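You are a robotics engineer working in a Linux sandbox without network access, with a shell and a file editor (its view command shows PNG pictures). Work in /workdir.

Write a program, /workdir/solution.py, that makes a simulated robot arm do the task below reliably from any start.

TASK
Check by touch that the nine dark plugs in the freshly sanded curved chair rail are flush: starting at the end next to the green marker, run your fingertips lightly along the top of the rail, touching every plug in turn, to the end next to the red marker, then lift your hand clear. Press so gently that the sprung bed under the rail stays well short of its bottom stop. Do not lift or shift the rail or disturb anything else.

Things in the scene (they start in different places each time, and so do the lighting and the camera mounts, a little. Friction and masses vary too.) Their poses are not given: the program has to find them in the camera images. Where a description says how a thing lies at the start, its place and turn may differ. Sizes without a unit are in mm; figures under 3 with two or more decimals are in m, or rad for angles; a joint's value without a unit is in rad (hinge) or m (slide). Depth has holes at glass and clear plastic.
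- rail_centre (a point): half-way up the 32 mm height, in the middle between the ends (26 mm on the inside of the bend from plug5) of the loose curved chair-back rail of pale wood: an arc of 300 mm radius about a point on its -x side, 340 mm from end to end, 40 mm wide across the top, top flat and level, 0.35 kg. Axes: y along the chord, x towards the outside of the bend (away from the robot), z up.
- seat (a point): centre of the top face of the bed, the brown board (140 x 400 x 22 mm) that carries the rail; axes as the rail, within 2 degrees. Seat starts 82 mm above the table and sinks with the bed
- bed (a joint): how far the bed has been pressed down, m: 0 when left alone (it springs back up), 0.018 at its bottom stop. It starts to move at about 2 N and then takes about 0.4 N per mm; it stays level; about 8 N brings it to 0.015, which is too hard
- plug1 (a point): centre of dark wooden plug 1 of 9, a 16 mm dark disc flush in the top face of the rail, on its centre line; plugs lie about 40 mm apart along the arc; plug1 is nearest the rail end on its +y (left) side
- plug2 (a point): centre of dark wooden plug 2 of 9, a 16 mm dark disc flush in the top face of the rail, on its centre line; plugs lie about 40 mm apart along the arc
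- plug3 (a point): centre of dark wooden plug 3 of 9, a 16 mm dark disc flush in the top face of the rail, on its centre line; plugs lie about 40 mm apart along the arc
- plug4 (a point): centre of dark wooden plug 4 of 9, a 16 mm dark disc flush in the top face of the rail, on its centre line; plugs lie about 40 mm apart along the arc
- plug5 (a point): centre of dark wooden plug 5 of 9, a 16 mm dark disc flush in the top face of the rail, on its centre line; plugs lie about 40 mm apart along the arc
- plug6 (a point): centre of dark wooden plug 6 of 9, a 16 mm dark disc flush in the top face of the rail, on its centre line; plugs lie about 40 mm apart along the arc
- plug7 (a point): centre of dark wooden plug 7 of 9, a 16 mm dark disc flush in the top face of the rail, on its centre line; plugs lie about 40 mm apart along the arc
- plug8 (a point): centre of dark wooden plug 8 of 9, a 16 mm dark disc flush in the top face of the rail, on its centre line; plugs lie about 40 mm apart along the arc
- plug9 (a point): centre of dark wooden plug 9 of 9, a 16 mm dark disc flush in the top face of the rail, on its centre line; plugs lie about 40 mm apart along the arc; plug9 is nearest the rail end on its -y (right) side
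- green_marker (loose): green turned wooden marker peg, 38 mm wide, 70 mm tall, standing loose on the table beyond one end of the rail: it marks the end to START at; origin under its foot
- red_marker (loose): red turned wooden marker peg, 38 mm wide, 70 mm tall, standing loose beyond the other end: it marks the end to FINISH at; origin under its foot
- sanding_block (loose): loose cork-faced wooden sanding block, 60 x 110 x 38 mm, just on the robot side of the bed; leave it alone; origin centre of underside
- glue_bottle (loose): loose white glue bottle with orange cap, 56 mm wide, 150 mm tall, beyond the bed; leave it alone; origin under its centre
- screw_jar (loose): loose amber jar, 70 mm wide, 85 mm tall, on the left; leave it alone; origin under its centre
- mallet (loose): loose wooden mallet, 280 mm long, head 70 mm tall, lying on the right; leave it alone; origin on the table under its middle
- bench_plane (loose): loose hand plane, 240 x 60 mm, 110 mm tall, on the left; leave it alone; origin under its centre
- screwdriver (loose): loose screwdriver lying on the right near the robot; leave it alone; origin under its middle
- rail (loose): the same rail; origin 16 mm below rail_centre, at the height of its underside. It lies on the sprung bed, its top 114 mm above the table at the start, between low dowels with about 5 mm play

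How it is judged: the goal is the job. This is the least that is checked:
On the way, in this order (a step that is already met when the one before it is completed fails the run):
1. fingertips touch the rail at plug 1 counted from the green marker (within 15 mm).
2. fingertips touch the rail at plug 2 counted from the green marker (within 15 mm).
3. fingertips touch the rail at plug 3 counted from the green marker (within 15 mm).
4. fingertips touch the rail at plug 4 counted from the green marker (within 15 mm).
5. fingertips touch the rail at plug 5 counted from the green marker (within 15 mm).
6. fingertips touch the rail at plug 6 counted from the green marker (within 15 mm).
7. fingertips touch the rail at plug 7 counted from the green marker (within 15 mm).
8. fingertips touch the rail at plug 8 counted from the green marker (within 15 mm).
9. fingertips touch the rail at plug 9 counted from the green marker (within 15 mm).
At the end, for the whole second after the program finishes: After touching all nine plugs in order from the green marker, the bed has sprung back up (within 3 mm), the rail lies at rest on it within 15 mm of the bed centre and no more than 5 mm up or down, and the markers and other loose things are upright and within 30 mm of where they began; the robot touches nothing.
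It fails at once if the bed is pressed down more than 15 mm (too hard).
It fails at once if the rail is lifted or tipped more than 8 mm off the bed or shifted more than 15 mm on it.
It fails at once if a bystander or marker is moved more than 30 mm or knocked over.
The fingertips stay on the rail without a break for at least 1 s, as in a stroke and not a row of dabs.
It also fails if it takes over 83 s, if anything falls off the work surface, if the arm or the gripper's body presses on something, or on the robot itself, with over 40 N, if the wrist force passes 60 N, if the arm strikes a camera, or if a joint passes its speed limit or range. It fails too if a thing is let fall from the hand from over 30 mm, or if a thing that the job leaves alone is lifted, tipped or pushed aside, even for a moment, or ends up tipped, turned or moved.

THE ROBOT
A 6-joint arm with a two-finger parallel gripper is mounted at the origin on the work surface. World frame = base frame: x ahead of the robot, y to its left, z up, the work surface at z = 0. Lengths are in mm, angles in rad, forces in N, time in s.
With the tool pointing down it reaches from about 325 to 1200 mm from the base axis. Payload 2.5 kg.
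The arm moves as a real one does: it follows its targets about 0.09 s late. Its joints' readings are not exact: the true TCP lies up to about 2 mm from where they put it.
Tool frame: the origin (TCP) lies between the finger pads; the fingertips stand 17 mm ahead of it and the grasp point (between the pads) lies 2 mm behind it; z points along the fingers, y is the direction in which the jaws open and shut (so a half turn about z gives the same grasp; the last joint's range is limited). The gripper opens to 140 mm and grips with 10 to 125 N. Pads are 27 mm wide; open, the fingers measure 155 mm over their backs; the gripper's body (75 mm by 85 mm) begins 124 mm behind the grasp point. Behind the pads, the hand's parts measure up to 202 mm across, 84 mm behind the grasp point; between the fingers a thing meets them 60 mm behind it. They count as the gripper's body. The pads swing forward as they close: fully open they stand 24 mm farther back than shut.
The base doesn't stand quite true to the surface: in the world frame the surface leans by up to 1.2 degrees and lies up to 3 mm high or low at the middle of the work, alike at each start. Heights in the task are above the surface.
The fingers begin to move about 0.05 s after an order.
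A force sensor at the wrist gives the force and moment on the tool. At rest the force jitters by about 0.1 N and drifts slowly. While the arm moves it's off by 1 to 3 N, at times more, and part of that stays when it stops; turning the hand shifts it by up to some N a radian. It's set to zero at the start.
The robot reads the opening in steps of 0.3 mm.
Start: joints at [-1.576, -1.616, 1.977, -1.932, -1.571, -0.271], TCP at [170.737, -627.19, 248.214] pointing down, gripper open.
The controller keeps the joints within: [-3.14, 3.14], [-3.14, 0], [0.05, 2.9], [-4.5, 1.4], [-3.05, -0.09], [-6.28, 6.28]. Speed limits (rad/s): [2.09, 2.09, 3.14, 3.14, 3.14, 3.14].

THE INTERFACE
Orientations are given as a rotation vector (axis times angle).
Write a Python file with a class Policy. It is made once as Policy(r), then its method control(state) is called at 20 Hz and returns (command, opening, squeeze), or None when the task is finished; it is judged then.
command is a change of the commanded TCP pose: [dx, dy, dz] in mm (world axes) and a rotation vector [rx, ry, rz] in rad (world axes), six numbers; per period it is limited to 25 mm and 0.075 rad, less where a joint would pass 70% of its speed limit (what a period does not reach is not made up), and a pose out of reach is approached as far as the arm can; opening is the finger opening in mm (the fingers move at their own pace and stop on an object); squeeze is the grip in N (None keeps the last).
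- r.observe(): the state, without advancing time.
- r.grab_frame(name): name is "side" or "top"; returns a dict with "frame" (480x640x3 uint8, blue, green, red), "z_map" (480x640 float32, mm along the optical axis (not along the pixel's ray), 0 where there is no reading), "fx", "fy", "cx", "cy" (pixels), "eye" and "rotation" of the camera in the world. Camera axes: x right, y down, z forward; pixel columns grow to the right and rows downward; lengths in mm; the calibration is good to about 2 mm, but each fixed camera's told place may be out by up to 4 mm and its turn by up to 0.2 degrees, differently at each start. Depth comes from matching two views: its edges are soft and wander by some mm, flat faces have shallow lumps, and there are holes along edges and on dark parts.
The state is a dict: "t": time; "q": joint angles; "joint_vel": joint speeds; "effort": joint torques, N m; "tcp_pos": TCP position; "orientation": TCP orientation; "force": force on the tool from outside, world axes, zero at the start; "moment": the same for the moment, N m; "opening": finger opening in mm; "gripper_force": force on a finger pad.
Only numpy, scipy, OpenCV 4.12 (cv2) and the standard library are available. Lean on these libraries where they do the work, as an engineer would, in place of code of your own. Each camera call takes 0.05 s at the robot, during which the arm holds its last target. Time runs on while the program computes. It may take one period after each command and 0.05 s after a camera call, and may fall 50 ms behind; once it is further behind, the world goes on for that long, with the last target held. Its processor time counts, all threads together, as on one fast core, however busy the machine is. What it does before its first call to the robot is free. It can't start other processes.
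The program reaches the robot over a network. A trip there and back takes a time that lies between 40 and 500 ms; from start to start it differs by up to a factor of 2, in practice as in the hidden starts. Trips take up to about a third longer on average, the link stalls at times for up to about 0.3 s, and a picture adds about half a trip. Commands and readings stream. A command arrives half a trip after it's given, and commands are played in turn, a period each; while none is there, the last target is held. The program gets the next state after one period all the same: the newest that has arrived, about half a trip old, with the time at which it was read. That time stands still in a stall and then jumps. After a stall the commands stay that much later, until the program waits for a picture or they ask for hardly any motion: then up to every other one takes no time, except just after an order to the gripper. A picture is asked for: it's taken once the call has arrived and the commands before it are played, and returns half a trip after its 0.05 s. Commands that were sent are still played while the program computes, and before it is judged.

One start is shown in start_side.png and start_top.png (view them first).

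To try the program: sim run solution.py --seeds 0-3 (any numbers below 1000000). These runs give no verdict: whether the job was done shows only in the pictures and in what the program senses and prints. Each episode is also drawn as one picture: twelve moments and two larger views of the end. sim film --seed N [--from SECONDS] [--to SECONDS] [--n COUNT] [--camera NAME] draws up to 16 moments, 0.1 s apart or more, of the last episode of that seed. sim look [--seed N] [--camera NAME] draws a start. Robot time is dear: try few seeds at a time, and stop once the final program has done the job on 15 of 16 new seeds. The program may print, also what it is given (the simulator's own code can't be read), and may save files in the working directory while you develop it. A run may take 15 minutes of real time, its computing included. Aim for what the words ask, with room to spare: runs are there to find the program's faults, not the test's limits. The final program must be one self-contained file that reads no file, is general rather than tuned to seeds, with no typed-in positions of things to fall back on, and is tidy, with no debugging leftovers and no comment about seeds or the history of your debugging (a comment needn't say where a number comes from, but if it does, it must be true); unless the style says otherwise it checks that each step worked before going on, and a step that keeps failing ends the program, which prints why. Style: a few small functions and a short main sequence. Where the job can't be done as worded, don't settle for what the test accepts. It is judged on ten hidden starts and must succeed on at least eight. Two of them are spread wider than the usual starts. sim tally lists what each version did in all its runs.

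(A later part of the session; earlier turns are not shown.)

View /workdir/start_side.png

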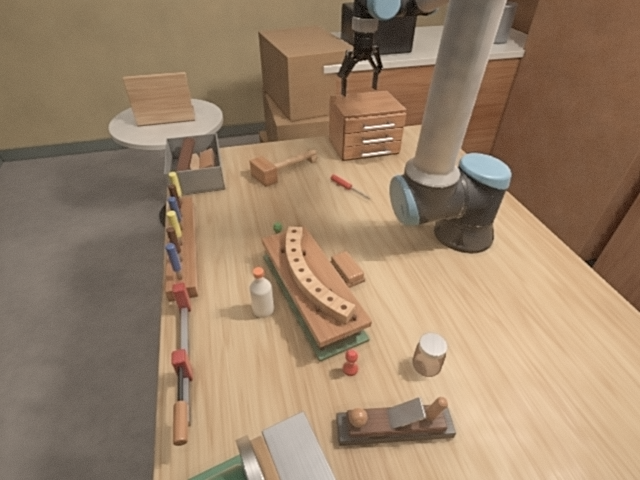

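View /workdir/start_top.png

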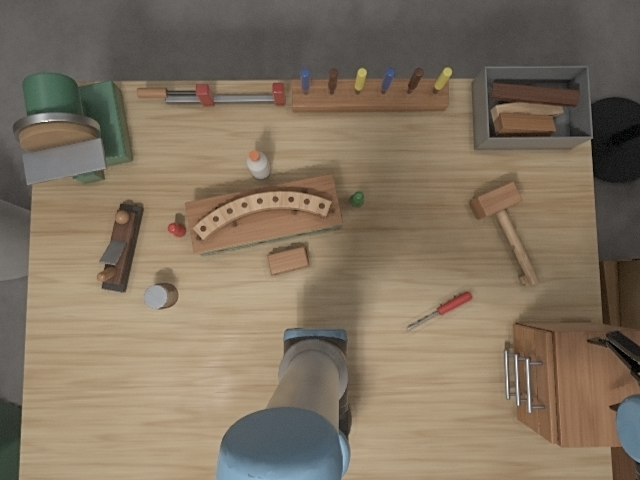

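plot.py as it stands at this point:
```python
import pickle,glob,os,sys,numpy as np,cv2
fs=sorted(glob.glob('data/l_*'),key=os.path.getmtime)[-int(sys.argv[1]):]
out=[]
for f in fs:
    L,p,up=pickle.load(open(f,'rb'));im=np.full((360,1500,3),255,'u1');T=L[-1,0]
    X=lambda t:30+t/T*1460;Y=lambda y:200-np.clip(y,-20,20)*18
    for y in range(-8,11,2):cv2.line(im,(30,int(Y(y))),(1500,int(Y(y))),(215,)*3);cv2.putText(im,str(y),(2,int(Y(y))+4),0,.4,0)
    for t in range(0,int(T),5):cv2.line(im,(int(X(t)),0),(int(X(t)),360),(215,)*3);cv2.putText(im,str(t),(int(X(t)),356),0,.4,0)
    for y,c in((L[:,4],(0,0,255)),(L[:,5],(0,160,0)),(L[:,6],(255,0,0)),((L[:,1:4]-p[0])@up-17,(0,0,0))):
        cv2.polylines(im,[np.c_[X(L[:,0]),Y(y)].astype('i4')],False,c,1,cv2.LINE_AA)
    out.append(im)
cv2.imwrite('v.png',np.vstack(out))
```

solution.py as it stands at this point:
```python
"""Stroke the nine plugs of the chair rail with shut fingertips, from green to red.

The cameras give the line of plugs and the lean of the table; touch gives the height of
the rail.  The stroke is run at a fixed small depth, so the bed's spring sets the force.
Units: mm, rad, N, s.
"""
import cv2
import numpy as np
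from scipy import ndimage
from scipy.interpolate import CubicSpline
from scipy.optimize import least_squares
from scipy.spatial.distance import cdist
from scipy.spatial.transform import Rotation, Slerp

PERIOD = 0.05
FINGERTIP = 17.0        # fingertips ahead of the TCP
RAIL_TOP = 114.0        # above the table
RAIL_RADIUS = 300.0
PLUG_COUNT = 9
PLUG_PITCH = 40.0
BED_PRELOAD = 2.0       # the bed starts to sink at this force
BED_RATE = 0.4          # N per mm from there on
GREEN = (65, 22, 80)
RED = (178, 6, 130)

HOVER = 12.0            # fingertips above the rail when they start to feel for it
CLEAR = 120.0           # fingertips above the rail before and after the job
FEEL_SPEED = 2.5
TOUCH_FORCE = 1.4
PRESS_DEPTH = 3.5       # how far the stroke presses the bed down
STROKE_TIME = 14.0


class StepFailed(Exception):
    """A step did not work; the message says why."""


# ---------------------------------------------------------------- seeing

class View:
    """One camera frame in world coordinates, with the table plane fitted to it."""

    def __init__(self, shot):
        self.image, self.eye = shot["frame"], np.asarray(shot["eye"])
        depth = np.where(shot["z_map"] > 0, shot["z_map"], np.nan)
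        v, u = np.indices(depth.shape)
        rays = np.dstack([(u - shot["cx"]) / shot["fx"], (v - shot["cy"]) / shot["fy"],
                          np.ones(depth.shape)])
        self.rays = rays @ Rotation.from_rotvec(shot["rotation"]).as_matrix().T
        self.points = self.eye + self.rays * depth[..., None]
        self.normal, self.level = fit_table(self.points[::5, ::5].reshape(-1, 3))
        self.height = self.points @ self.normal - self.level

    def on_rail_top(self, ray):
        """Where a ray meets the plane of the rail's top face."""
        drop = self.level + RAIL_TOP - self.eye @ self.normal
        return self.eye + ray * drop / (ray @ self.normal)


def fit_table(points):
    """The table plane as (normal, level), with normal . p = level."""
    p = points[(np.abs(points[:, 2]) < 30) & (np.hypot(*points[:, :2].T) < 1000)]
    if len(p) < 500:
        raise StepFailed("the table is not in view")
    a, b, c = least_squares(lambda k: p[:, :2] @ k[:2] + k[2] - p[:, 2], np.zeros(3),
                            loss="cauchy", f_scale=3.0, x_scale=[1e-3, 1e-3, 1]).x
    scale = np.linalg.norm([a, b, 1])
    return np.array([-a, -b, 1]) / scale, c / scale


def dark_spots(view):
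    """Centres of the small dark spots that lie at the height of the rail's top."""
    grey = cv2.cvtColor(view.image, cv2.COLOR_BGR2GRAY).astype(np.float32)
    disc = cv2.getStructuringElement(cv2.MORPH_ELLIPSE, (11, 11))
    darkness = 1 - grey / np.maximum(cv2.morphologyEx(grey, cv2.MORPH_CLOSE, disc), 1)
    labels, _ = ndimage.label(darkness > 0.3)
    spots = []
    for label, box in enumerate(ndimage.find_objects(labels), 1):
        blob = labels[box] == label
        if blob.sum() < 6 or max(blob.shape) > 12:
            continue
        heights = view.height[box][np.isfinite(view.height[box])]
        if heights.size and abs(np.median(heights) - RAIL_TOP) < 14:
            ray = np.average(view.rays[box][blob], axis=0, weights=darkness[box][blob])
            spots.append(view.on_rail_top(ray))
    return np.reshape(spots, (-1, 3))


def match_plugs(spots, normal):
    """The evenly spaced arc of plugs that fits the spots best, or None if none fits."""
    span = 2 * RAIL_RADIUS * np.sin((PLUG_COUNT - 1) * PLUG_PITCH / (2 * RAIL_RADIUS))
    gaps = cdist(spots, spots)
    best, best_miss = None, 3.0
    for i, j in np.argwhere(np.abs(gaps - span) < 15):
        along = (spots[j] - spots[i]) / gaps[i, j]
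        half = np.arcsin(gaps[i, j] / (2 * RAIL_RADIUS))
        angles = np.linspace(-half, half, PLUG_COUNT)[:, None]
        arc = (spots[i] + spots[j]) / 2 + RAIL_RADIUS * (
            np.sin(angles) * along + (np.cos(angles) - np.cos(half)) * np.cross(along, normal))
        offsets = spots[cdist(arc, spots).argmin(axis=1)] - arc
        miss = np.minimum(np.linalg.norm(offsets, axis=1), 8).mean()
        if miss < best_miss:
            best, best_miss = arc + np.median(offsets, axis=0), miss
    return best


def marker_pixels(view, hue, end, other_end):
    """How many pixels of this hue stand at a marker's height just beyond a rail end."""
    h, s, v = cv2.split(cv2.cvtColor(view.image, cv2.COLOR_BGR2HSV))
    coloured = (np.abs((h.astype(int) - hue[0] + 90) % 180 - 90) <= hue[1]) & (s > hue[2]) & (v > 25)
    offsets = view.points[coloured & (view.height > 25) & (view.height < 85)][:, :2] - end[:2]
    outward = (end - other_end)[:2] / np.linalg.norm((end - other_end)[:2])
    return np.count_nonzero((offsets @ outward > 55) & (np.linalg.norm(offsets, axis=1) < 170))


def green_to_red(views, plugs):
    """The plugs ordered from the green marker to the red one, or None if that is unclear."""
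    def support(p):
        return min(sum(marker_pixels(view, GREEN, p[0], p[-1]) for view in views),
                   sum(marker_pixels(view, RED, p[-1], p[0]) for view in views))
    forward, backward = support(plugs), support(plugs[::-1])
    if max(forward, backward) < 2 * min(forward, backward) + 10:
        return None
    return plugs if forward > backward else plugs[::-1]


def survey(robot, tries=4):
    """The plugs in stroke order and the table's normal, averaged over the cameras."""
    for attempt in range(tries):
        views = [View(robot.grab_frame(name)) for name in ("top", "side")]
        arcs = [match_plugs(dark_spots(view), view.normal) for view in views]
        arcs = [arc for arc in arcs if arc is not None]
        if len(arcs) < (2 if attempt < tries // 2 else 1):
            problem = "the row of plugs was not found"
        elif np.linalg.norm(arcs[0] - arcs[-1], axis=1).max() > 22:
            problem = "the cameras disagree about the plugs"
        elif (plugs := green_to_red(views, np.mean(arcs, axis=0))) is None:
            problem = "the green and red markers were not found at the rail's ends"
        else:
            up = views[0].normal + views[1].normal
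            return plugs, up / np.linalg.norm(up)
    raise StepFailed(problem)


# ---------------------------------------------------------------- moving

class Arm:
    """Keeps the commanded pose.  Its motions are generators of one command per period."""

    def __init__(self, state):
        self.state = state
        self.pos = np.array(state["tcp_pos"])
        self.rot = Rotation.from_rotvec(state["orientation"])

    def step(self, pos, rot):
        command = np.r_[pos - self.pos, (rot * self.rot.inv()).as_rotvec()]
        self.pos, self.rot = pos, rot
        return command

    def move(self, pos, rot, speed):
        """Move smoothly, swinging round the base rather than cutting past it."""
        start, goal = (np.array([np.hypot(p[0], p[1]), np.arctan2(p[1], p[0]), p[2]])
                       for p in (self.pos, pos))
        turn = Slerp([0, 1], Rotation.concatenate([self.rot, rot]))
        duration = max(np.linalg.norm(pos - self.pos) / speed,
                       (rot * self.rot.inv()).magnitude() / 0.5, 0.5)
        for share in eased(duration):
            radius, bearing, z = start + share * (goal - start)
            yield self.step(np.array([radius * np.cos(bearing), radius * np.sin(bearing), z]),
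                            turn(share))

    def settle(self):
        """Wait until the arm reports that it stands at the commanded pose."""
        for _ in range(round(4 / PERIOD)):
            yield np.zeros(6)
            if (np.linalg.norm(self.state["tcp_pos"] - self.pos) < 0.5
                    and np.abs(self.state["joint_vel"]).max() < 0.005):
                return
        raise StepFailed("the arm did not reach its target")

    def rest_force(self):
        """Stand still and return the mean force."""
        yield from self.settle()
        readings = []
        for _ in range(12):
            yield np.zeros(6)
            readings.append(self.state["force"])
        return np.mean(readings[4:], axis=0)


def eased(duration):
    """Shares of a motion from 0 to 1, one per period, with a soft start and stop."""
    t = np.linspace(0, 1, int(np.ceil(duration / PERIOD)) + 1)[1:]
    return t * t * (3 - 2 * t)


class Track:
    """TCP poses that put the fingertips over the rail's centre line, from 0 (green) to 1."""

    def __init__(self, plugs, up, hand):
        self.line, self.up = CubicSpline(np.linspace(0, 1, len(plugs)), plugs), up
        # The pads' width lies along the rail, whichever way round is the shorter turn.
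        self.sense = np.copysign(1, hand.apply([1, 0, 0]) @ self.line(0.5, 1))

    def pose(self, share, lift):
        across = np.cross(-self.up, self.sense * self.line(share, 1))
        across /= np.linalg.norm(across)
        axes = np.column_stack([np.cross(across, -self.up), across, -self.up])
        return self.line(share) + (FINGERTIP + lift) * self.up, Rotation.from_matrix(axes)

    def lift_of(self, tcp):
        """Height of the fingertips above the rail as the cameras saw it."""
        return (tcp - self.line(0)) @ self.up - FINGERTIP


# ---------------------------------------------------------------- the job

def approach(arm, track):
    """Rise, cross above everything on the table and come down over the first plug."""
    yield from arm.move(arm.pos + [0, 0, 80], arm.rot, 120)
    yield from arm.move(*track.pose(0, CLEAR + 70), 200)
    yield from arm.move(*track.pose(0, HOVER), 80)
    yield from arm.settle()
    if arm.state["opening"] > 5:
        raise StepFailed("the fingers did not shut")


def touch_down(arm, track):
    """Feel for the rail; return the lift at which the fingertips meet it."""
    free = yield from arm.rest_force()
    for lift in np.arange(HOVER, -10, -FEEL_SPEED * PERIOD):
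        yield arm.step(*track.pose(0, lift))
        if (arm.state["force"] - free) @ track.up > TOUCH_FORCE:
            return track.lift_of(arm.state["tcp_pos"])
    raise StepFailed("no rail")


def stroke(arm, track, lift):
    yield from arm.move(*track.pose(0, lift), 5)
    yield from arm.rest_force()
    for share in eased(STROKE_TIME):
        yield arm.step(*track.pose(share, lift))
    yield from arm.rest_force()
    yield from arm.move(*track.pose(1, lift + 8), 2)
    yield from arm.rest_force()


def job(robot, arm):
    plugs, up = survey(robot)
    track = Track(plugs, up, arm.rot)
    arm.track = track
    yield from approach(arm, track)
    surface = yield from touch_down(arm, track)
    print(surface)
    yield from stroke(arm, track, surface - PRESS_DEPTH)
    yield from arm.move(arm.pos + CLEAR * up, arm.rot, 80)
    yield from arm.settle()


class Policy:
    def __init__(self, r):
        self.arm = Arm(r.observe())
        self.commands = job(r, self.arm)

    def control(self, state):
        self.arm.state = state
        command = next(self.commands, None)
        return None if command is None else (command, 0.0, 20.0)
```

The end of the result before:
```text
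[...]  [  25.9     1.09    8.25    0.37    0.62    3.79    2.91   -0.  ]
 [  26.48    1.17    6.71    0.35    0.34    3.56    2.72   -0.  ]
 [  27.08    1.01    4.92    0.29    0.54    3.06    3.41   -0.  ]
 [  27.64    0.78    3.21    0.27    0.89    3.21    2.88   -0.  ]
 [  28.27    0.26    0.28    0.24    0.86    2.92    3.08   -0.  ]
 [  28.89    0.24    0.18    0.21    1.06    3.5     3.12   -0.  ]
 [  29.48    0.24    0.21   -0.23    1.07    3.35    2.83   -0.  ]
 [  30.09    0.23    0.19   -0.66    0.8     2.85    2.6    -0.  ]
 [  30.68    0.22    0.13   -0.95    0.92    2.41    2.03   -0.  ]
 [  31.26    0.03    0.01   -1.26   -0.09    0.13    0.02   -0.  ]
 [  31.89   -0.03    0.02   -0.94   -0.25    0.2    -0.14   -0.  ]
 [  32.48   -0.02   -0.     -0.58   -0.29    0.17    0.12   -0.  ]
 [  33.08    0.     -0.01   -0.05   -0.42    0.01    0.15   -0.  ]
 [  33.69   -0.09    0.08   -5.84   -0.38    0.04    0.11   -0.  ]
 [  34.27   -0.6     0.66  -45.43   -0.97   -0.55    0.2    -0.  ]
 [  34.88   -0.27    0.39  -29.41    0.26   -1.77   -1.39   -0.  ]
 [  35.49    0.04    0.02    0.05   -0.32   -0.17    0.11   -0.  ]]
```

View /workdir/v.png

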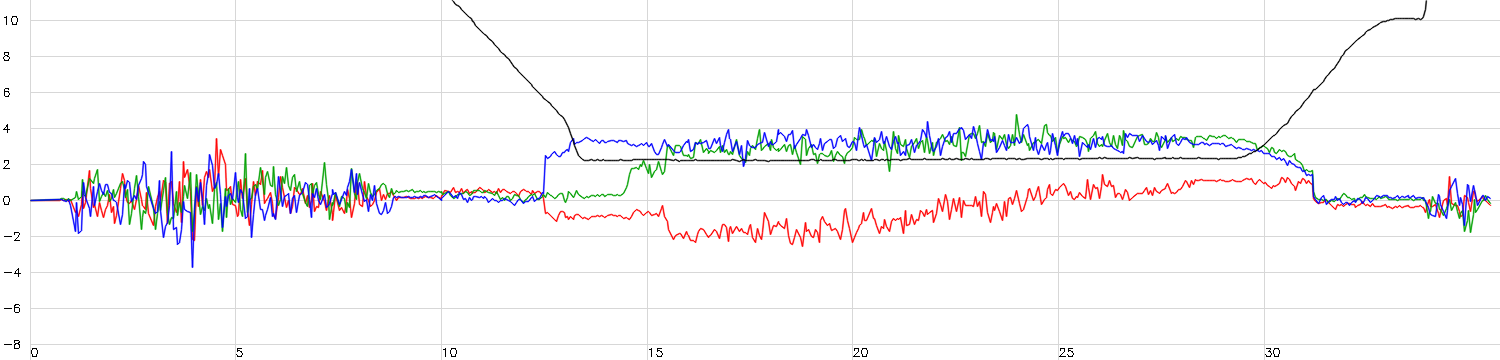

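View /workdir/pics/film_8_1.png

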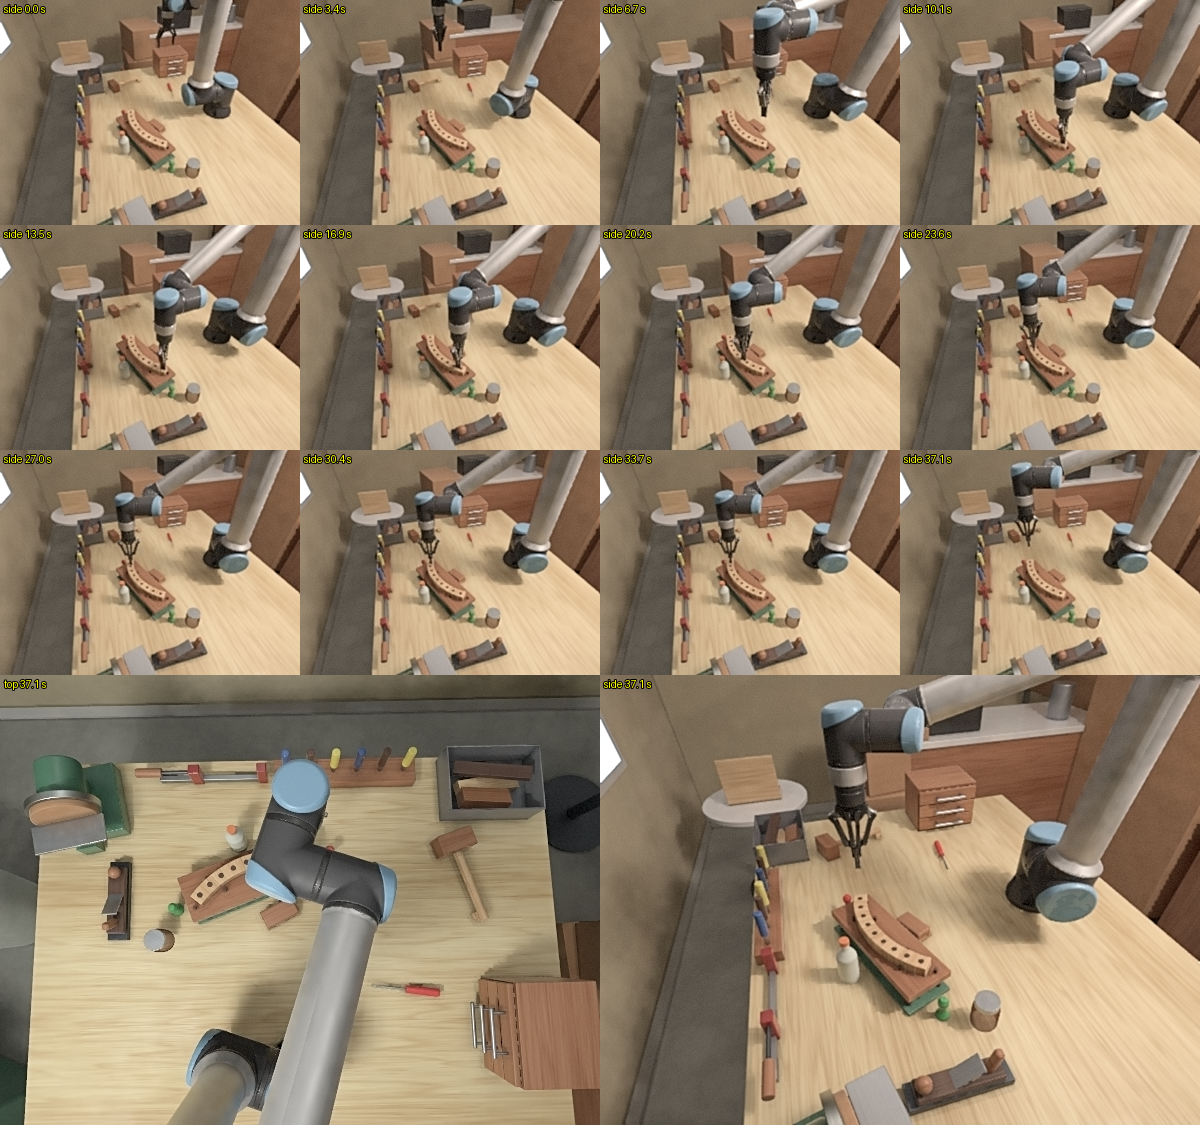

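```bash
cd /workdir; python3 - <<'E'
s=open('solution.py').read()
s=s.replace('''self.pos) < 0.5
                    and np.abs(self.state["joint_vel"]).max() < 0.005''','''self.pos) < 1.0
                    and np.abs(self.state["joint_vel"]).max() < 0.01''')
s=s.replace('''arm.rot, 80)
    yield from arm.settle()

''','''arm.rot, 80)
    yield from arm.move(home[0]+[0,0,80], home[1], 250)
    yield from arm.settle()
    after,_=survey(robot)
    d=after-plugs; c=(plugs[-1]-plugs[0])/305
    print('shift along',(d@c).round(1),'across',(d@np.cross(c,up)).round(1))

''').replace("    arm.track = track\n","    home = arm.pos, arm.rot\n")
open('solution.py','w').write(s)
E
cat solution.py logtail.txt > dev.py && sim run dev.py --seeds 0-2 && python3 plot.py 3
```

View /workdir/v.png

```text
seed 0: ran (40.86 s)
  peaks (forces smoothed over 0.04 s; joint_speed as a share of its limit): {'wrist_N': 5.17, 'joint_speed': 0.35}
  printed:
    1.8226981271253635
    shift along [4.2 4.4 4.6 4.7 4.8 4.9 4.9 4.9 4.8] across [3.7 3.5 3.3 3.  2.7 2.4 2.1 1.8 1.4]
seed 1: ran (40.71 s, 0.05 s of it while the program computed)
  peaks (forces smoothed over 0.04 s; joint_speed as a share of its limit): {'wrist_N': 4.85, 'joint_speed': 0.3}
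  printed:
    5.563763060990951
    shift along [5.5 5.9 6.2 6.5 6.5 6.5 6.4 6.1 5.8] across [-8.5 -7.8 -7.  -6.2 -5.4 -4.5 -3.6 -2.8 -2. ]
seed 2: ran (38.52 s)
  peaks (forces smoothed over 0.04 s; joint_speed as a share of its limit): {'wrist_N': 4.64, 'joint_speed': 0.35}
  printed:
    6.911522115241468
    shift along [5.9 6.2 6.5 6.6 6.7 6.6 6.4 6.2 5.8] across [6.2 5.5 4.8 4.  3.3 2.5 1.8 1.1 0.4]
seed 0 drawn, picture: /workdir/pics/film_11_0.png
seed 1 drawn, picture: /workdir/pics/film_11_1.png
seed 2 drawn, picture: /workdir/pics/film_11_2.png
3 run
```

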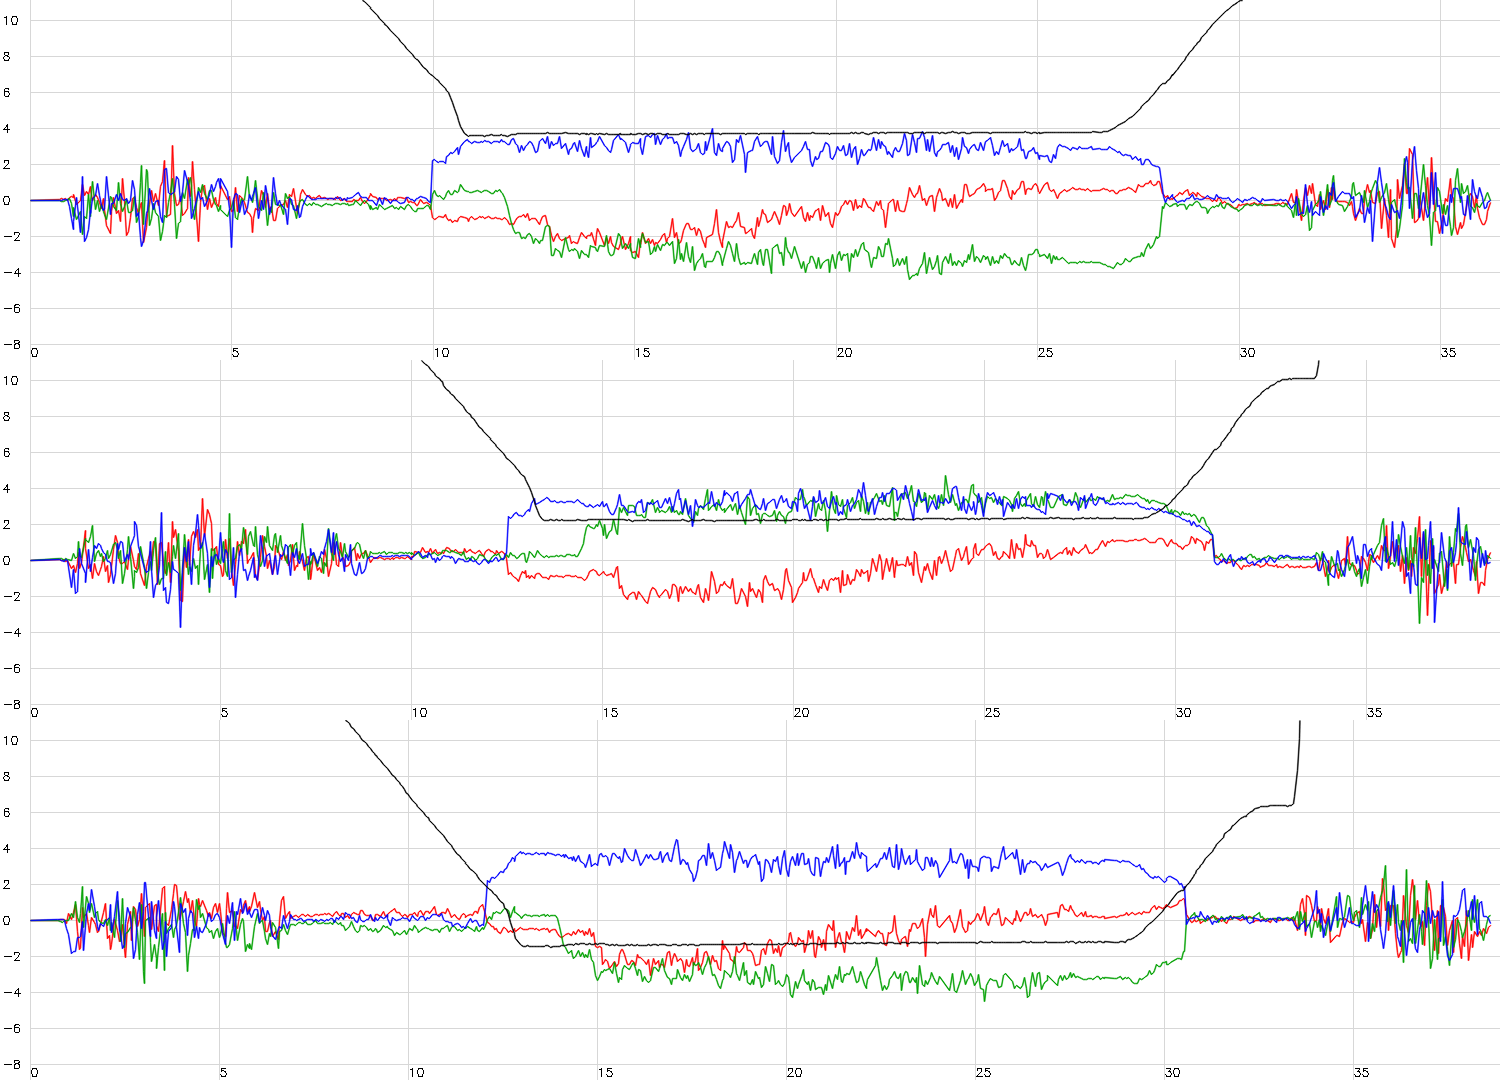

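```bash
cd /workdir; cp solution.py v1.py; cat > exp.txt <<'E'

OPEN=[0.]
def job(robot, arm):
    plugs, up = survey(robot)
    track = Track(plugs, up, arm.rot)
    yield from arm.move(arm.pos + [0, 0, 80], arm.rot, 120)
    yield from arm.move(*track.pose(.4, CLEAR + 70), 250)
    def pose(sh,lift,tilt,w):
        p,r=track.pose(sh,lift); tip=p-FINGERTIP*up
        sg=np.sign(r.apply([0,1,0])[0])
        r=r*Rotation.from_rotvec([-sg*np.radians(tilt),0,0])
        return tip-r.apply([0,-sg*(w/2+7.5) if tilt else 0,17]),r
    top=12
    for tilt,w in((0,0),(40,0),(40,20)):
        OPEN[0]=w
        yield from arm.move(*pose(.4,30,tilt,w),100)
        yield from arm.move(*pose(.4,top,tilt,w),40)
        free=yield from arm.rest_force()
        for lift in np.arange(top,-6,-.05):
            yield arm.step(*pose(.4,lift,tilt,w))
            if (arm.state['force']-free)[2]>2.1:break
        print(tilt,w,lift,arm.state['t']);top=lift+5
        for sh in np.linspace(.4,.48,80): yield arm.step(*pose(sh,lift,tilt,w))
        for l in np.linspace(lift,lift+3,50): yield arm.step(*pose(sh,l,tilt,w))
        for sh in np.linspace(.48,.54,60): yield arm.step(*pose(sh,l,tilt,w))
        yield from arm.move(*pose(sh,30,tilt,w),60)
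E
cat v1.py exp.txt logtail.txt | sed 's/(command, 0.0, 20.0)/(command, OPEN[0], 10.0)/' > dev.py; sed -i 's/((L\[:,1:4\]-p\[0\])@up-17,(0,0,0))/((L[:,1:4]-p[0])@up-17,(0,0,0)),(L[:,10]*4,(200,0,200))/' plot.py; sim run dev.py --seeds 1 && python3 plot.py 1; python3 -c "
import pickle,glob,os,numpy as np
np.set_printoptions(precision=2,suppress=True,linewidth=160)
L,p,up=pickle.load(open(max(glob.glob('data/l_*'),key=os.path.getmtime),'rb'))
k=np.where((L[1:,6]>1.8)&(L[:-1,6]<=1.8)&(L[1:,0]>11))[0];last=-999
for i in k:
  if i-last>150 and L[i:i+30,6].mean()>1.7: last=i;print(np.c_[L[:,0],L[:,1:4]@up,L[:,4:7],L[:,10:]][i-12:i+5])"
```

View /workdir/v.png

```text
seed 1: ran (63.49 s)
  peaks (forces smoothed over 0.04 s; joint_speed as a share of its limit): {'wrist_N': 3.36, 'joint_speed': 0.31}
  printed:
    0 0 4.1499999999998884 16.0167
    40 0 3.699999999999811 34.6917
    40 20 3.69999999999974 51.8333
seed 1 drawn, picture: /workdir/pics/film_12_1.png
1 run
[[ 14.18 137.18   0.34   0.4    0.25  -0.04  -0.01   0.01   0.  ]
 [ 14.22 137.13   0.28   0.4    0.23  -0.03  -0.04   0.01   0.  ]
 [ 14.28 137.06   0.22   0.4    0.17  -0.04  -0.03  -0.01   0.  ]
 [ 14.3  137.06   0.22   0.37   0.1   -0.04  -0.04   0.01   0.  ]
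 [ 14.35 137.05   0.19   0.29   0.16  -0.04  -0.02   0.01   0.  ]
 [ 14.43 136.92   0.11   0.42  -0.05  -0.03  -0.02  -0.     0.  ]
 [ 14.49 136.83   0.07   0.43   0.03  -0.02  -0.02  -0.01   0.  ]
 [ 14.53 136.82   0.04   0.41  -0.04  -0.04  -0.02   0.01   0.  ]
 [ 14.58 136.77   0.01   0.48  -0.07  -0.03  -0.04   0.01   0.  ]
 [ 14.62 136.74   0.14   0.49  -0.09  -0.03  -0.01   0.01   0.  ]
 [ 14.67 136.72   0.21   0.39  -0.01  -0.02  -0.01   0.01   0.  ]
 [ 14.75 136.64  -0.19   0.34   0.97  -0.04   0.14   0.01   0.  ]
 [ 14.78 136.62  -0.66   0.33   1.78  -0.05   0.27   0.01   0.  ]
 [ 14.83 136.62  -0.84   0.42   1.92  -0.05   0.34   0.02   0.  ]
 [ 14.87 136.55  -0.91   0.37   1.89  -0.05   0.32   0.01   0.  ]
 [ 14.92 136.5   -0.9    0.53   1.8   -0.06   0.33   0.01   0.  ]
 [ 14.98 136.42  -0.88   0.39   1.99  -0.06   0.34   0.01   0.  ]]
[[ 34.   136.38  -0.21  -0.19   0.19  -0.73   1.33   0.01   0.  ]
 [ 34.02 136.36  -0.25  -0.09   0.01  -0.73   1.34   0.03   0.  ]
 [ 34.03 136.37  -0.18  -0.1   -0.03  -0.72   1.35   0.03   0.  ]
 [ 34.08 136.29  -0.28  -0.01  -0.02  -0.73   1.34   0.03   0.  ]
 [ 34.17 136.24  -0.2   -0.04   0.04  -0.73   1.35   0.02   0.  ]
 [ 34.24 136.15  -0.28  -0.02   0.3   -0.72   1.34   0.04   0.  ]
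 [ 34.27 136.1   -0.27  -0.02   0.31  -0.73   1.33   0.02   0.  ]
 [ 34.3  136.13  -0.3   -0.1    0.21  -0.73   1.34   0.02   0.  ]
 [ 34.35 136.05  -0.08  -0.25   0.15  -0.72   1.34   0.01   0.  ]
 [ 34.43 135.96  -0.23  -0.13   0.21  -0.71   1.34   0.01   0.  ]
 [ 34.47 135.94  -0.33  -0.19   0.36  -0.73   1.34   0.03   0.  ]
 [ 34.52 135.9   -0.23  -0.1    0.72  -0.69   1.31   0.04  -0.  ]
 [ 34.57 135.88  -0.73  -0.15   1.17  -0.66   1.3    0.05  -0.  ]
 [ 34.64 135.81  -1.21  -0.3    1.98  -0.64   1.34   0.09  -0.  ]
 [ 34.69 135.77  -1.49  -0.3    2.12  -0.6    1.34   0.12  -0.  ]
 [ 34.74 135.74  -1.55  -0.33   2.    -0.6    1.34   0.13  -0.  ]
 [ 34.78 135.68  -1.57  -0.43   1.98  -0.59   1.35   0.11  -0.  ]]
[[ 51.1  142.87   0.13   0.04   0.62  -0.73   1.33   0.02  19.89]
 [ 51.13 142.81   0.08   0.06   0.61  -0.73   1.31   0.03  19.89]
 [ 51.18 142.8    0.01   0.     0.48  -0.74   1.34   0.03  19.89]
 [ 51.23 142.77   0.05  -0.04   0.48  -0.74   1.34   0.03  19.89]
 [ 51.27 142.7   -0.04   0.2    0.32  -0.74   1.33   0.02  19.89]
 [ 51.32 142.64   0.1    0.11   0.55  -0.74   1.34   0.01  19.89]
 [ 51.38 142.58   0.     0.05   0.46  -0.73   1.34   0.04  19.89]
 [ 51.42 142.55   0.04   0.13   0.65  -0.72   1.33   0.01  19.89]
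 [ 51.5  142.44   0.14   0.     0.49  -0.74   1.33   0.03  19.89]
 [ 51.54 142.46  -0.    -0.1    0.53  -0.72   1.32   0.03  19.89]
 [ 51.57 142.38  -0.14  -0.09   0.58  -0.71   1.32   0.05  19.89]
 [ 51.62 142.35  -0.5   -0.02   1.01  -0.68   1.32   0.04  19.89]
 [ 51.7  142.31  -1.01  -0.16   1.66  -0.64   1.34   0.09  19.89]
 [ 51.74 142.28  -1.21  -0.15   2.1   -0.59   1.33   0.1   19.89]
 [ 51.79 142.28  -1.4   -0.04   2.14  -0.59   1.36   0.11  19.89]
 [ 51.83 142.24  -1.29  -0.24   2.3   -0.59   1.38   0.1   19.89]
 [ 51.88 142.18  -1.28  -0.14   2.31  -0.6    1.37   0.11  19.89]]
```

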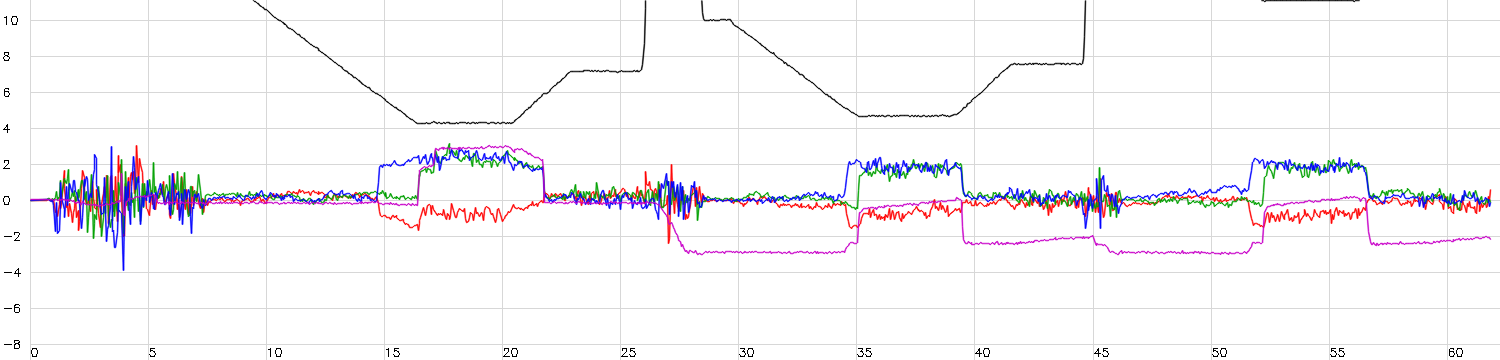

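```bash
cd /workdir; python3 -c "
import pickle,glob,os,numpy as np
np.set_printoptions(precision=3,suppress=True,linewidth=160)
for f in sorted(glob.glob('data/l_*'),key=os.path.getmtime):
  L,p,up=pickle.load(open(f,'rb'));print(f)
  A=np.c_[L[:,0],(L[:,7:10]-p[0])@up-17,(L[:,1:4]-L[:,7:10])@up,L[:,4:7],L[:,10:13]]
  n=min(len(A)//30,25);print(A[:n*30].reshape(n,30,-1).mean(1))
print(A[(A[:,0]>21.3)&(A[:,0]<22.1)])
"
```

```text
data/l_442728.pkl
[[  1.382 191.852 -21.031  -0.041  -0.383  -0.381  -0.012   0.021   0.001]
 [  2.912 198.277   4.126  -0.223  -0.347  -0.13   -0.029  -0.027   0.006]
 [  4.406 165.076  19.535   0.053  -0.088   0.277   0.003  -0.021   0.004]
 [  5.911  37.023  40.437  -0.348  -0.142  -0.157  -0.031  -0.016   0.005]
 [  7.409  11.621   0.445   0.091  -0.218   0.024  -0.034  -0.012   0.002]
 [  8.908   8.437   1.085   0.03   -0.397  -0.007  -0.034  -0.014   0.006]
 [ 10.403   4.336   1.152  -0.86    0.241   2.164   0.193   0.28   -0.001]
 [ 11.913   3.412   0.219  -1.044  -0.852   3.13   -0.18    0.416   0.008]
 [ 13.403   3.412   0.28   -1.936  -2.669   3.059  -0.878   0.704   0.027]
 [ 14.901   3.412   0.253  -2.389  -2.592   3.179  -0.896   0.771   0.023]
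 [ 16.406   3.412   0.256  -1.871  -3.057   3.047  -0.983   0.634   0.028]
 [ 17.897   3.412   0.275  -1.314  -3.113   2.881  -1.051   0.47    0.028]
 [ 19.394   3.412   0.283  -0.767  -3.271   2.675  -1.097   0.285   0.024]
 [ 20.908   3.412   0.309  -0.331  -3.053   2.769  -1.114   0.104   0.024]
 [ 22.409   3.412   0.327   0.049  -3.656   3.015  -1.109  -0.05    0.022]
 [ 23.909   3.412   0.33    0.565  -3.304   2.945  -1.093  -0.155   0.018]
 [ 25.404   3.412   0.342   0.556  -3.261   2.662  -1.099  -0.208   0.023]
 [ 26.904   4.435  -0.236   0.58   -3.448   2.632  -1.087  -0.253   0.02 ]
 [ 28.406   8.253  -1.052   0.458  -0.848   0.598  -0.245  -0.101   0.009]
 [ 29.913  11.147  -0.427  -0.168  -0.36    0.052  -0.035  -0.014   0.007]
 [ 31.392  59.577 -29.137  -0.06   -0.447  -0.237  -0.035  -0.015   0.004]
 [ 32.901 140.25  -12.802  -0.118   0.268   0.018   0.011  -0.009   0.002]
 [ 34.409 184.153 -14.218  -0.134  -0.158   0.103  -0.03   -0.053   0.001]]
data/l_596157.pkl
[[  1.391 185.827 -20.419  -0.201   0.218  -0.236  -0.004   0.028   0.002]
 [  2.911 196.924   2.69   -0.078  -0.84   -0.225  -0.041  -0.007   0.002]
 [  4.42  175.512  12.967   0.626  -0.442  -0.147  -0.008  -0.062  -0.001]
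 [  5.921  50.464  38.211   0.276  -0.746   0.126  -0.05   -0.042   0.003]
 [  7.425  11.725   0.579   0.31   -0.231  -0.003  -0.046  -0.034   0.002]
 [  8.918   8.688   1.026   0.305  -0.466   0.09   -0.051  -0.036   0.   ]
 [ 10.421   4.938   0.994   0.37   -0.552   0.088  -0.055  -0.038   0.002]
 [ 11.922   0.917   1.315   0.022  -0.14    0.898   0.036   0.101  -0.001]
 [ 13.418  -1.677   0.366  -0.585   0.091   3.611   0.149   0.401   0.004]
 [ 14.922  -1.677   0.32   -1.403  -2.452   3.375  -0.754   0.611   0.014]
 [ 16.42   -1.677   0.283  -2.289  -2.927   3.567  -0.933   0.954   0.025]
 [ 17.918  -1.677   0.308  -2.177  -2.917   3.301  -1.031   0.83    0.023]
 [ 19.421  -1.676   0.33   -1.613  -3.245   3.163  -1.105   0.644   0.022]
 [ 20.914  -1.676   0.364  -1.135  -3.471   3.218  -1.186   0.455   0.019]
 [ 22.414  -1.676   0.395  -0.741  -3.216   3.387  -1.238   0.26    0.02 ]
 [ 23.904  -1.676   0.411  -0.303  -3.373   3.136  -1.257   0.087   0.018]
 [ 25.402  -1.676   0.43    0.045  -3.408   3.249  -1.253  -0.059   0.015]
 [ 26.907  -1.676   0.442   0.35   -3.367   3.061  -1.236  -0.163   0.016]
 [ 28.405  -1.508   0.3     0.217  -3.232   3.251  -1.241  -0.181   0.012]
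 [ 29.911   1.128  -0.675   0.64   -2.497   2.253  -0.98   -0.262   0.017]
 [ 31.408   5.088  -0.919   0.023   0.13    0.095  -0.035  -0.026   0.001]
 [ 32.912  14.326  -7.351   0.073   0.095  -0.04   -0.034  -0.026   0.   ]
 [ 34.405 111.372 -28.034  -0.045  -0.028   0.034  -0.024  -0.022   0.002]
 [ 35.923 155.592 -14.258   0.05    0.354  -0.08    0.016  -0.055   0.002]
 [ 37.417 195.705 -10.796  -0.353  -0.625   0.084  -0.05    0.008   0.001]]
data/l_493439.pkl
[[  1.378 190.564 -22.146  -0.317   0.363  -0.02   -0.007   0.029   0.   ]
 [  2.907 203.183   2.275   0.211  -0.352  -0.015  -0.061  -0.009   0.002]
 [  4.411 191.898   3.142   0.582   0.205   0.063   0.019  -0.049   0.003]
 [  5.907  91.69   45.456   0.088   0.513   0.07   -0.025  -0.019   0.004]
 [  7.403  13.579   6.405  -0.088   0.185  -0.076  -0.041  -0.027   0.002]
 [  8.909  11.225   0.363  -0.019   0.292   0.144  -0.04   -0.024  -0.   ]
 [ 10.401   9.725   0.418   0.189   0.208   0.204  -0.04   -0.026   0.004]
 [ 11.908   8.225   0.421   0.381   0.02    0.036  -0.042  -0.025   0.008]
 [ 13.401   6.725   0.428   0.212   0.219   0.266  -0.046  -0.025   0.003]
 [ 14.901   5.225   0.462  -0.5     0.307   1.223  -0.047   0.209   0.006]
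 [ 16.399   4.185   0.256  -1.027   0.824   2.22    0.186   0.322  -0.   ]
 [ 17.905   4.15    0.129  -0.796   2.443   2.432   0.718   0.322  -0.005]
 [ 19.408   4.156   0.128  -0.775   2.156   2.37    0.73    0.297  -0.003]
 [ 20.906   5.221  -0.325  -0.406   2.06    1.921   0.662   0.193  -0.004]
 [ 22.403   6.872  -0.326   0.193   0.338   0.2    -0.002  -0.02    0.004]
 [ 23.904   7.149   0.011   0.141   0.272  -0.009  -0.04   -0.025   0.005]
 [ 25.407  13.625  -5.89    0.382   0.27   -0.073  -0.039  -0.025   0.003]
 [ 26.897  30.12   -0.671   0.036   0.206   0.212  -0.251   0.411   0.01 ]
 [ 28.399  11.101   6.784  -0.032   0.022   0.03   -0.724   1.341   0.03 ]
 [ 29.905   9.268   0.345  -0.052   0.103  -0.016  -0.724   1.342   0.025]
 [ 31.406   7.768   0.413  -0.097   0.205   0.008  -0.729   1.342   0.027]
 [ 32.908   6.268   0.424  -0.362   0.099   0.232  -0.729   1.341   0.02 ]
 [ 34.401   4.86    0.365  -0.72   -0.088   0.923  -0.655   1.341   0.073]
 [ 35.912   4.543   0.12   -0.856   1.551   1.853  -0.104   1.218   0.391]
 [ 37.404   4.543   0.129  -0.745   1.719   1.827  -0.058   1.209   0.396]]
[[21.317  5.741 -0.38  -0.305  1.736  1.734  0.603  0.15  -0.007]
 [21.375  5.803 -0.339 -0.294  1.66   1.636  0.594  0.127  0.003]
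 [21.425  5.864 -0.369 -0.167  1.781  1.773  0.592  0.135 -0.002]
 [21.5    5.925 -0.346 -0.376  1.816  1.703  0.596  0.119 -0.005]
 [21.542  5.986 -0.334 -0.198  1.897  1.669  0.586  0.128 -0.009]
 [21.592  6.047 -0.353 -0.077  1.736  1.738  0.559  0.106  0.009]
 [21.642  6.109 -0.333 -0.041  1.832  1.718  0.544  0.105  0.011]
 [21.692  6.17  -0.333 -0.156  1.85   1.789  0.563  0.092 -0.018]
 [21.742  6.231 -0.32  -0.123  1.48   1.274  0.416  0.034  0.   ]
 [21.792  6.292 -0.387  0.481  0.347  0.143 -0.029 -0.056 -0.006]
 [21.825  6.354 -0.456  0.306  0.225  0.282 -0.038 -0.019  0.003]
 [21.875  6.415 -0.476  0.334  0.14   0.122 -0.029 -0.025 -0.001]
 [21.942  6.476 -0.505  0.237  0.13   0.025 -0.041 -0.024  0.014]
 [21.975  6.537 -0.489  0.039  0.049 -0.086 -0.03  -0.03  -0.003]
 [22.025  6.599 -0.47   0.146  0.122 -0.038 -0.045 -0.029  0.014]
 [22.075  6.66  -0.479  0.365  0.174  0.037 -0.053 -0.026 -0.001]]
```

```bash
cd /workdir; python3 - <<'E'
s=open('v1.py').read()
a=s.index("def stroke(");b=s.index("def job(")
s=s[:a]+'''def ease_on(arm, track, surface):
    lift = surface + 0.35
    yield from arm.move(*track.pose(0, lift), 5)
    free = yield from arm.rest_wrench()
    press = 0.0
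    for lift in np.arange(lift, surface - 0.5, -0.08 * PERIOD):
        yield arm.step(*track.pose(0, lift))
        press += 0.4 * ((arm.state["force"] - free[:3]) @ track.up - press)
        if press > 0.6:
            print('eased', lift - surface)
            return lift + 0.035, free
    raise StepFailed("no light touch")


def stroke(arm, track, lift, free):
    slope = 0.0
    start = arm.state["tcp_pos"]
    n = round(STROKE_TIME / PERIOD)
    t = np.arange(n) * PERIOD
    pace = np.clip(np.minimum(t, STROKE_TIME - t) / 2.0, 0.05, 1)
    for share, v in zip(np.cumsum(pace) / pace.sum(), pace):
        drag = np.linalg.norm((arm.state["moment"] - free[3:])[:2]) / 0.33
        if np.linalg.norm(arm.state["tcp_pos"] - start) > 0.3:
            error = drag - 0.7
            slope += 0.018 * error * PERIOD * v
            lift += (0.07 * error + slope * v) * PERIOD
        yield arm.step(*track.pose(share, lift))
    yield from arm.settle()


'''+s[b:]
s=s.replace("rest_force","rest_wrench").replace('readings.append(self.state["force"])','readings.append(np.r_[self.state["force"], self.state["moment"]])')
s=s.replace('- free) @ track.up > TOUCH','- free[:3]) @ track.up > TOUCH')
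s=s.replace("    yield from stroke(arm, track, surface - PRESS_DEPTH)","    lift, free = yield from ease_on(arm, track, surface)\n    yield from stroke(arm, track, lift, free)")
s=s.replace("STROKE_TIME = 14.0","STROKE_TIME = 45.0").replace("HOVER = 12.0","HOVER = 17.0").replace("FEEL_SPEED = 2.5","FEEL_SPEED = 3.0")
open('solution.py','w').write(s)
E
cat > plot.py <<'E'
import pickle,glob,os,sys,numpy as np,cv2
fs=sorted(glob.glob('data/l_*'),key=os.path.getmtime)[-int(sys.argv[1]):]
out=[]
for f in fs:
    L,p,up=pickle.load(open(f,'rb'));im=np.full((300,1500,3),255,'u1');T=L[-1,0]
    X=lambda t:30+t/T*1460;Y=lambda y:200-np.clip(y,-20,20)*70
    for y in np.arange(-1,3,.5):cv2.line(im,(30,int(Y(y))),(1500,int(Y(y))),(215,)*3);cv2.putText(im,str(y),(2,int(Y(y))+4),0,.4,0)
    for t in range(0,int(T),5):cv2.line(im,(int(X(t)),0),(int(X(t)),360),(215,)*3);cv2.putText(im,str(t),(int(X(t)),296),0,.4,0)
    c=(L[:,7:10]-p[0])@up;m=(L[:,1:4]-p[0])@up;c0=c[len(c)//2]
    i=np.argmax(m<m[len(c)//2]+3);b=L[i-15:i,10:12].mean(0)
    for y,col in((L[:,6],(255,190,150)),((m-c0)*2,(0,190,0)),((c-c0)*2,(0,0,0)),(np.linalg.norm(L[:,10:12]-b,axis=1)/.33,(200,0,200))):
        cv2.polylines(im,[np.c_[X(L[:,0]),Y(y)].astype('i4')],False,col,1,cv2.LINE_AA)
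    out.append(im)
cv2.imwrite('v.png',np.vstack(out))
E
cat solution.py logtail.txt > dev.py && sim run dev.py --seeds 1-3 && python3 plot.py 3
```

View /workdir/v.png

```text
seed 1: ran (71.14 s)
  peaks (forces smoothed over 0.04 s; joint_speed as a share of its limit): {'wrist_N': 2.78, 'joint_speed': 0.29}
  printed:
    5.512214885845136
    eased 0.03800000000003401
    shift along [0.1 0.1 0.1 0.1 0.1 0.1 0.1 0.1 0.1] across [-0.1 -0.1 -0.1 -0.1 -0.1 -0.  -0.   0.   0. ]
seed 2: ran (70.0 s)
  peaks (forces smoothed over 0.04 s; joint_speed as a share of its limit): {'wrist_N': 2.66, 'joint_speed': 0.35}
  printed:
    6.907315905246072
    eased -0.03799999999995762
    shift along [ 0.2  0.2  0.1  0.1  0.1  0.   0.  -0.  -0. ] across [0.  0.  0.  0.  0.  0.  0.  0.1 0.1]
seed 3: ran (73.36 s)
  peaks (forces smoothed over 0.04 s; joint_speed as a share of its limit): {'wrist_N': 3.33, 'joint_speed': 0.33}
  printed:
    -0.7630662146677025
    eased 0.021999999999999686
    shift along [0.2 0.2 0.2 0.2 0.2 0.2 0.2 0.2 0.1] across [ 0.2  0.1  0.1  0.1  0.   0.  -0.  -0.  -0. ]
seed 1 drawn, picture: /workdir/pics/film_15_1.png
seed 2 drawn, picture: /workdir/pics/film_15_2.png
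seed 3 drawn, picture: /workdir/pics/film_15_3.png
3 run
```

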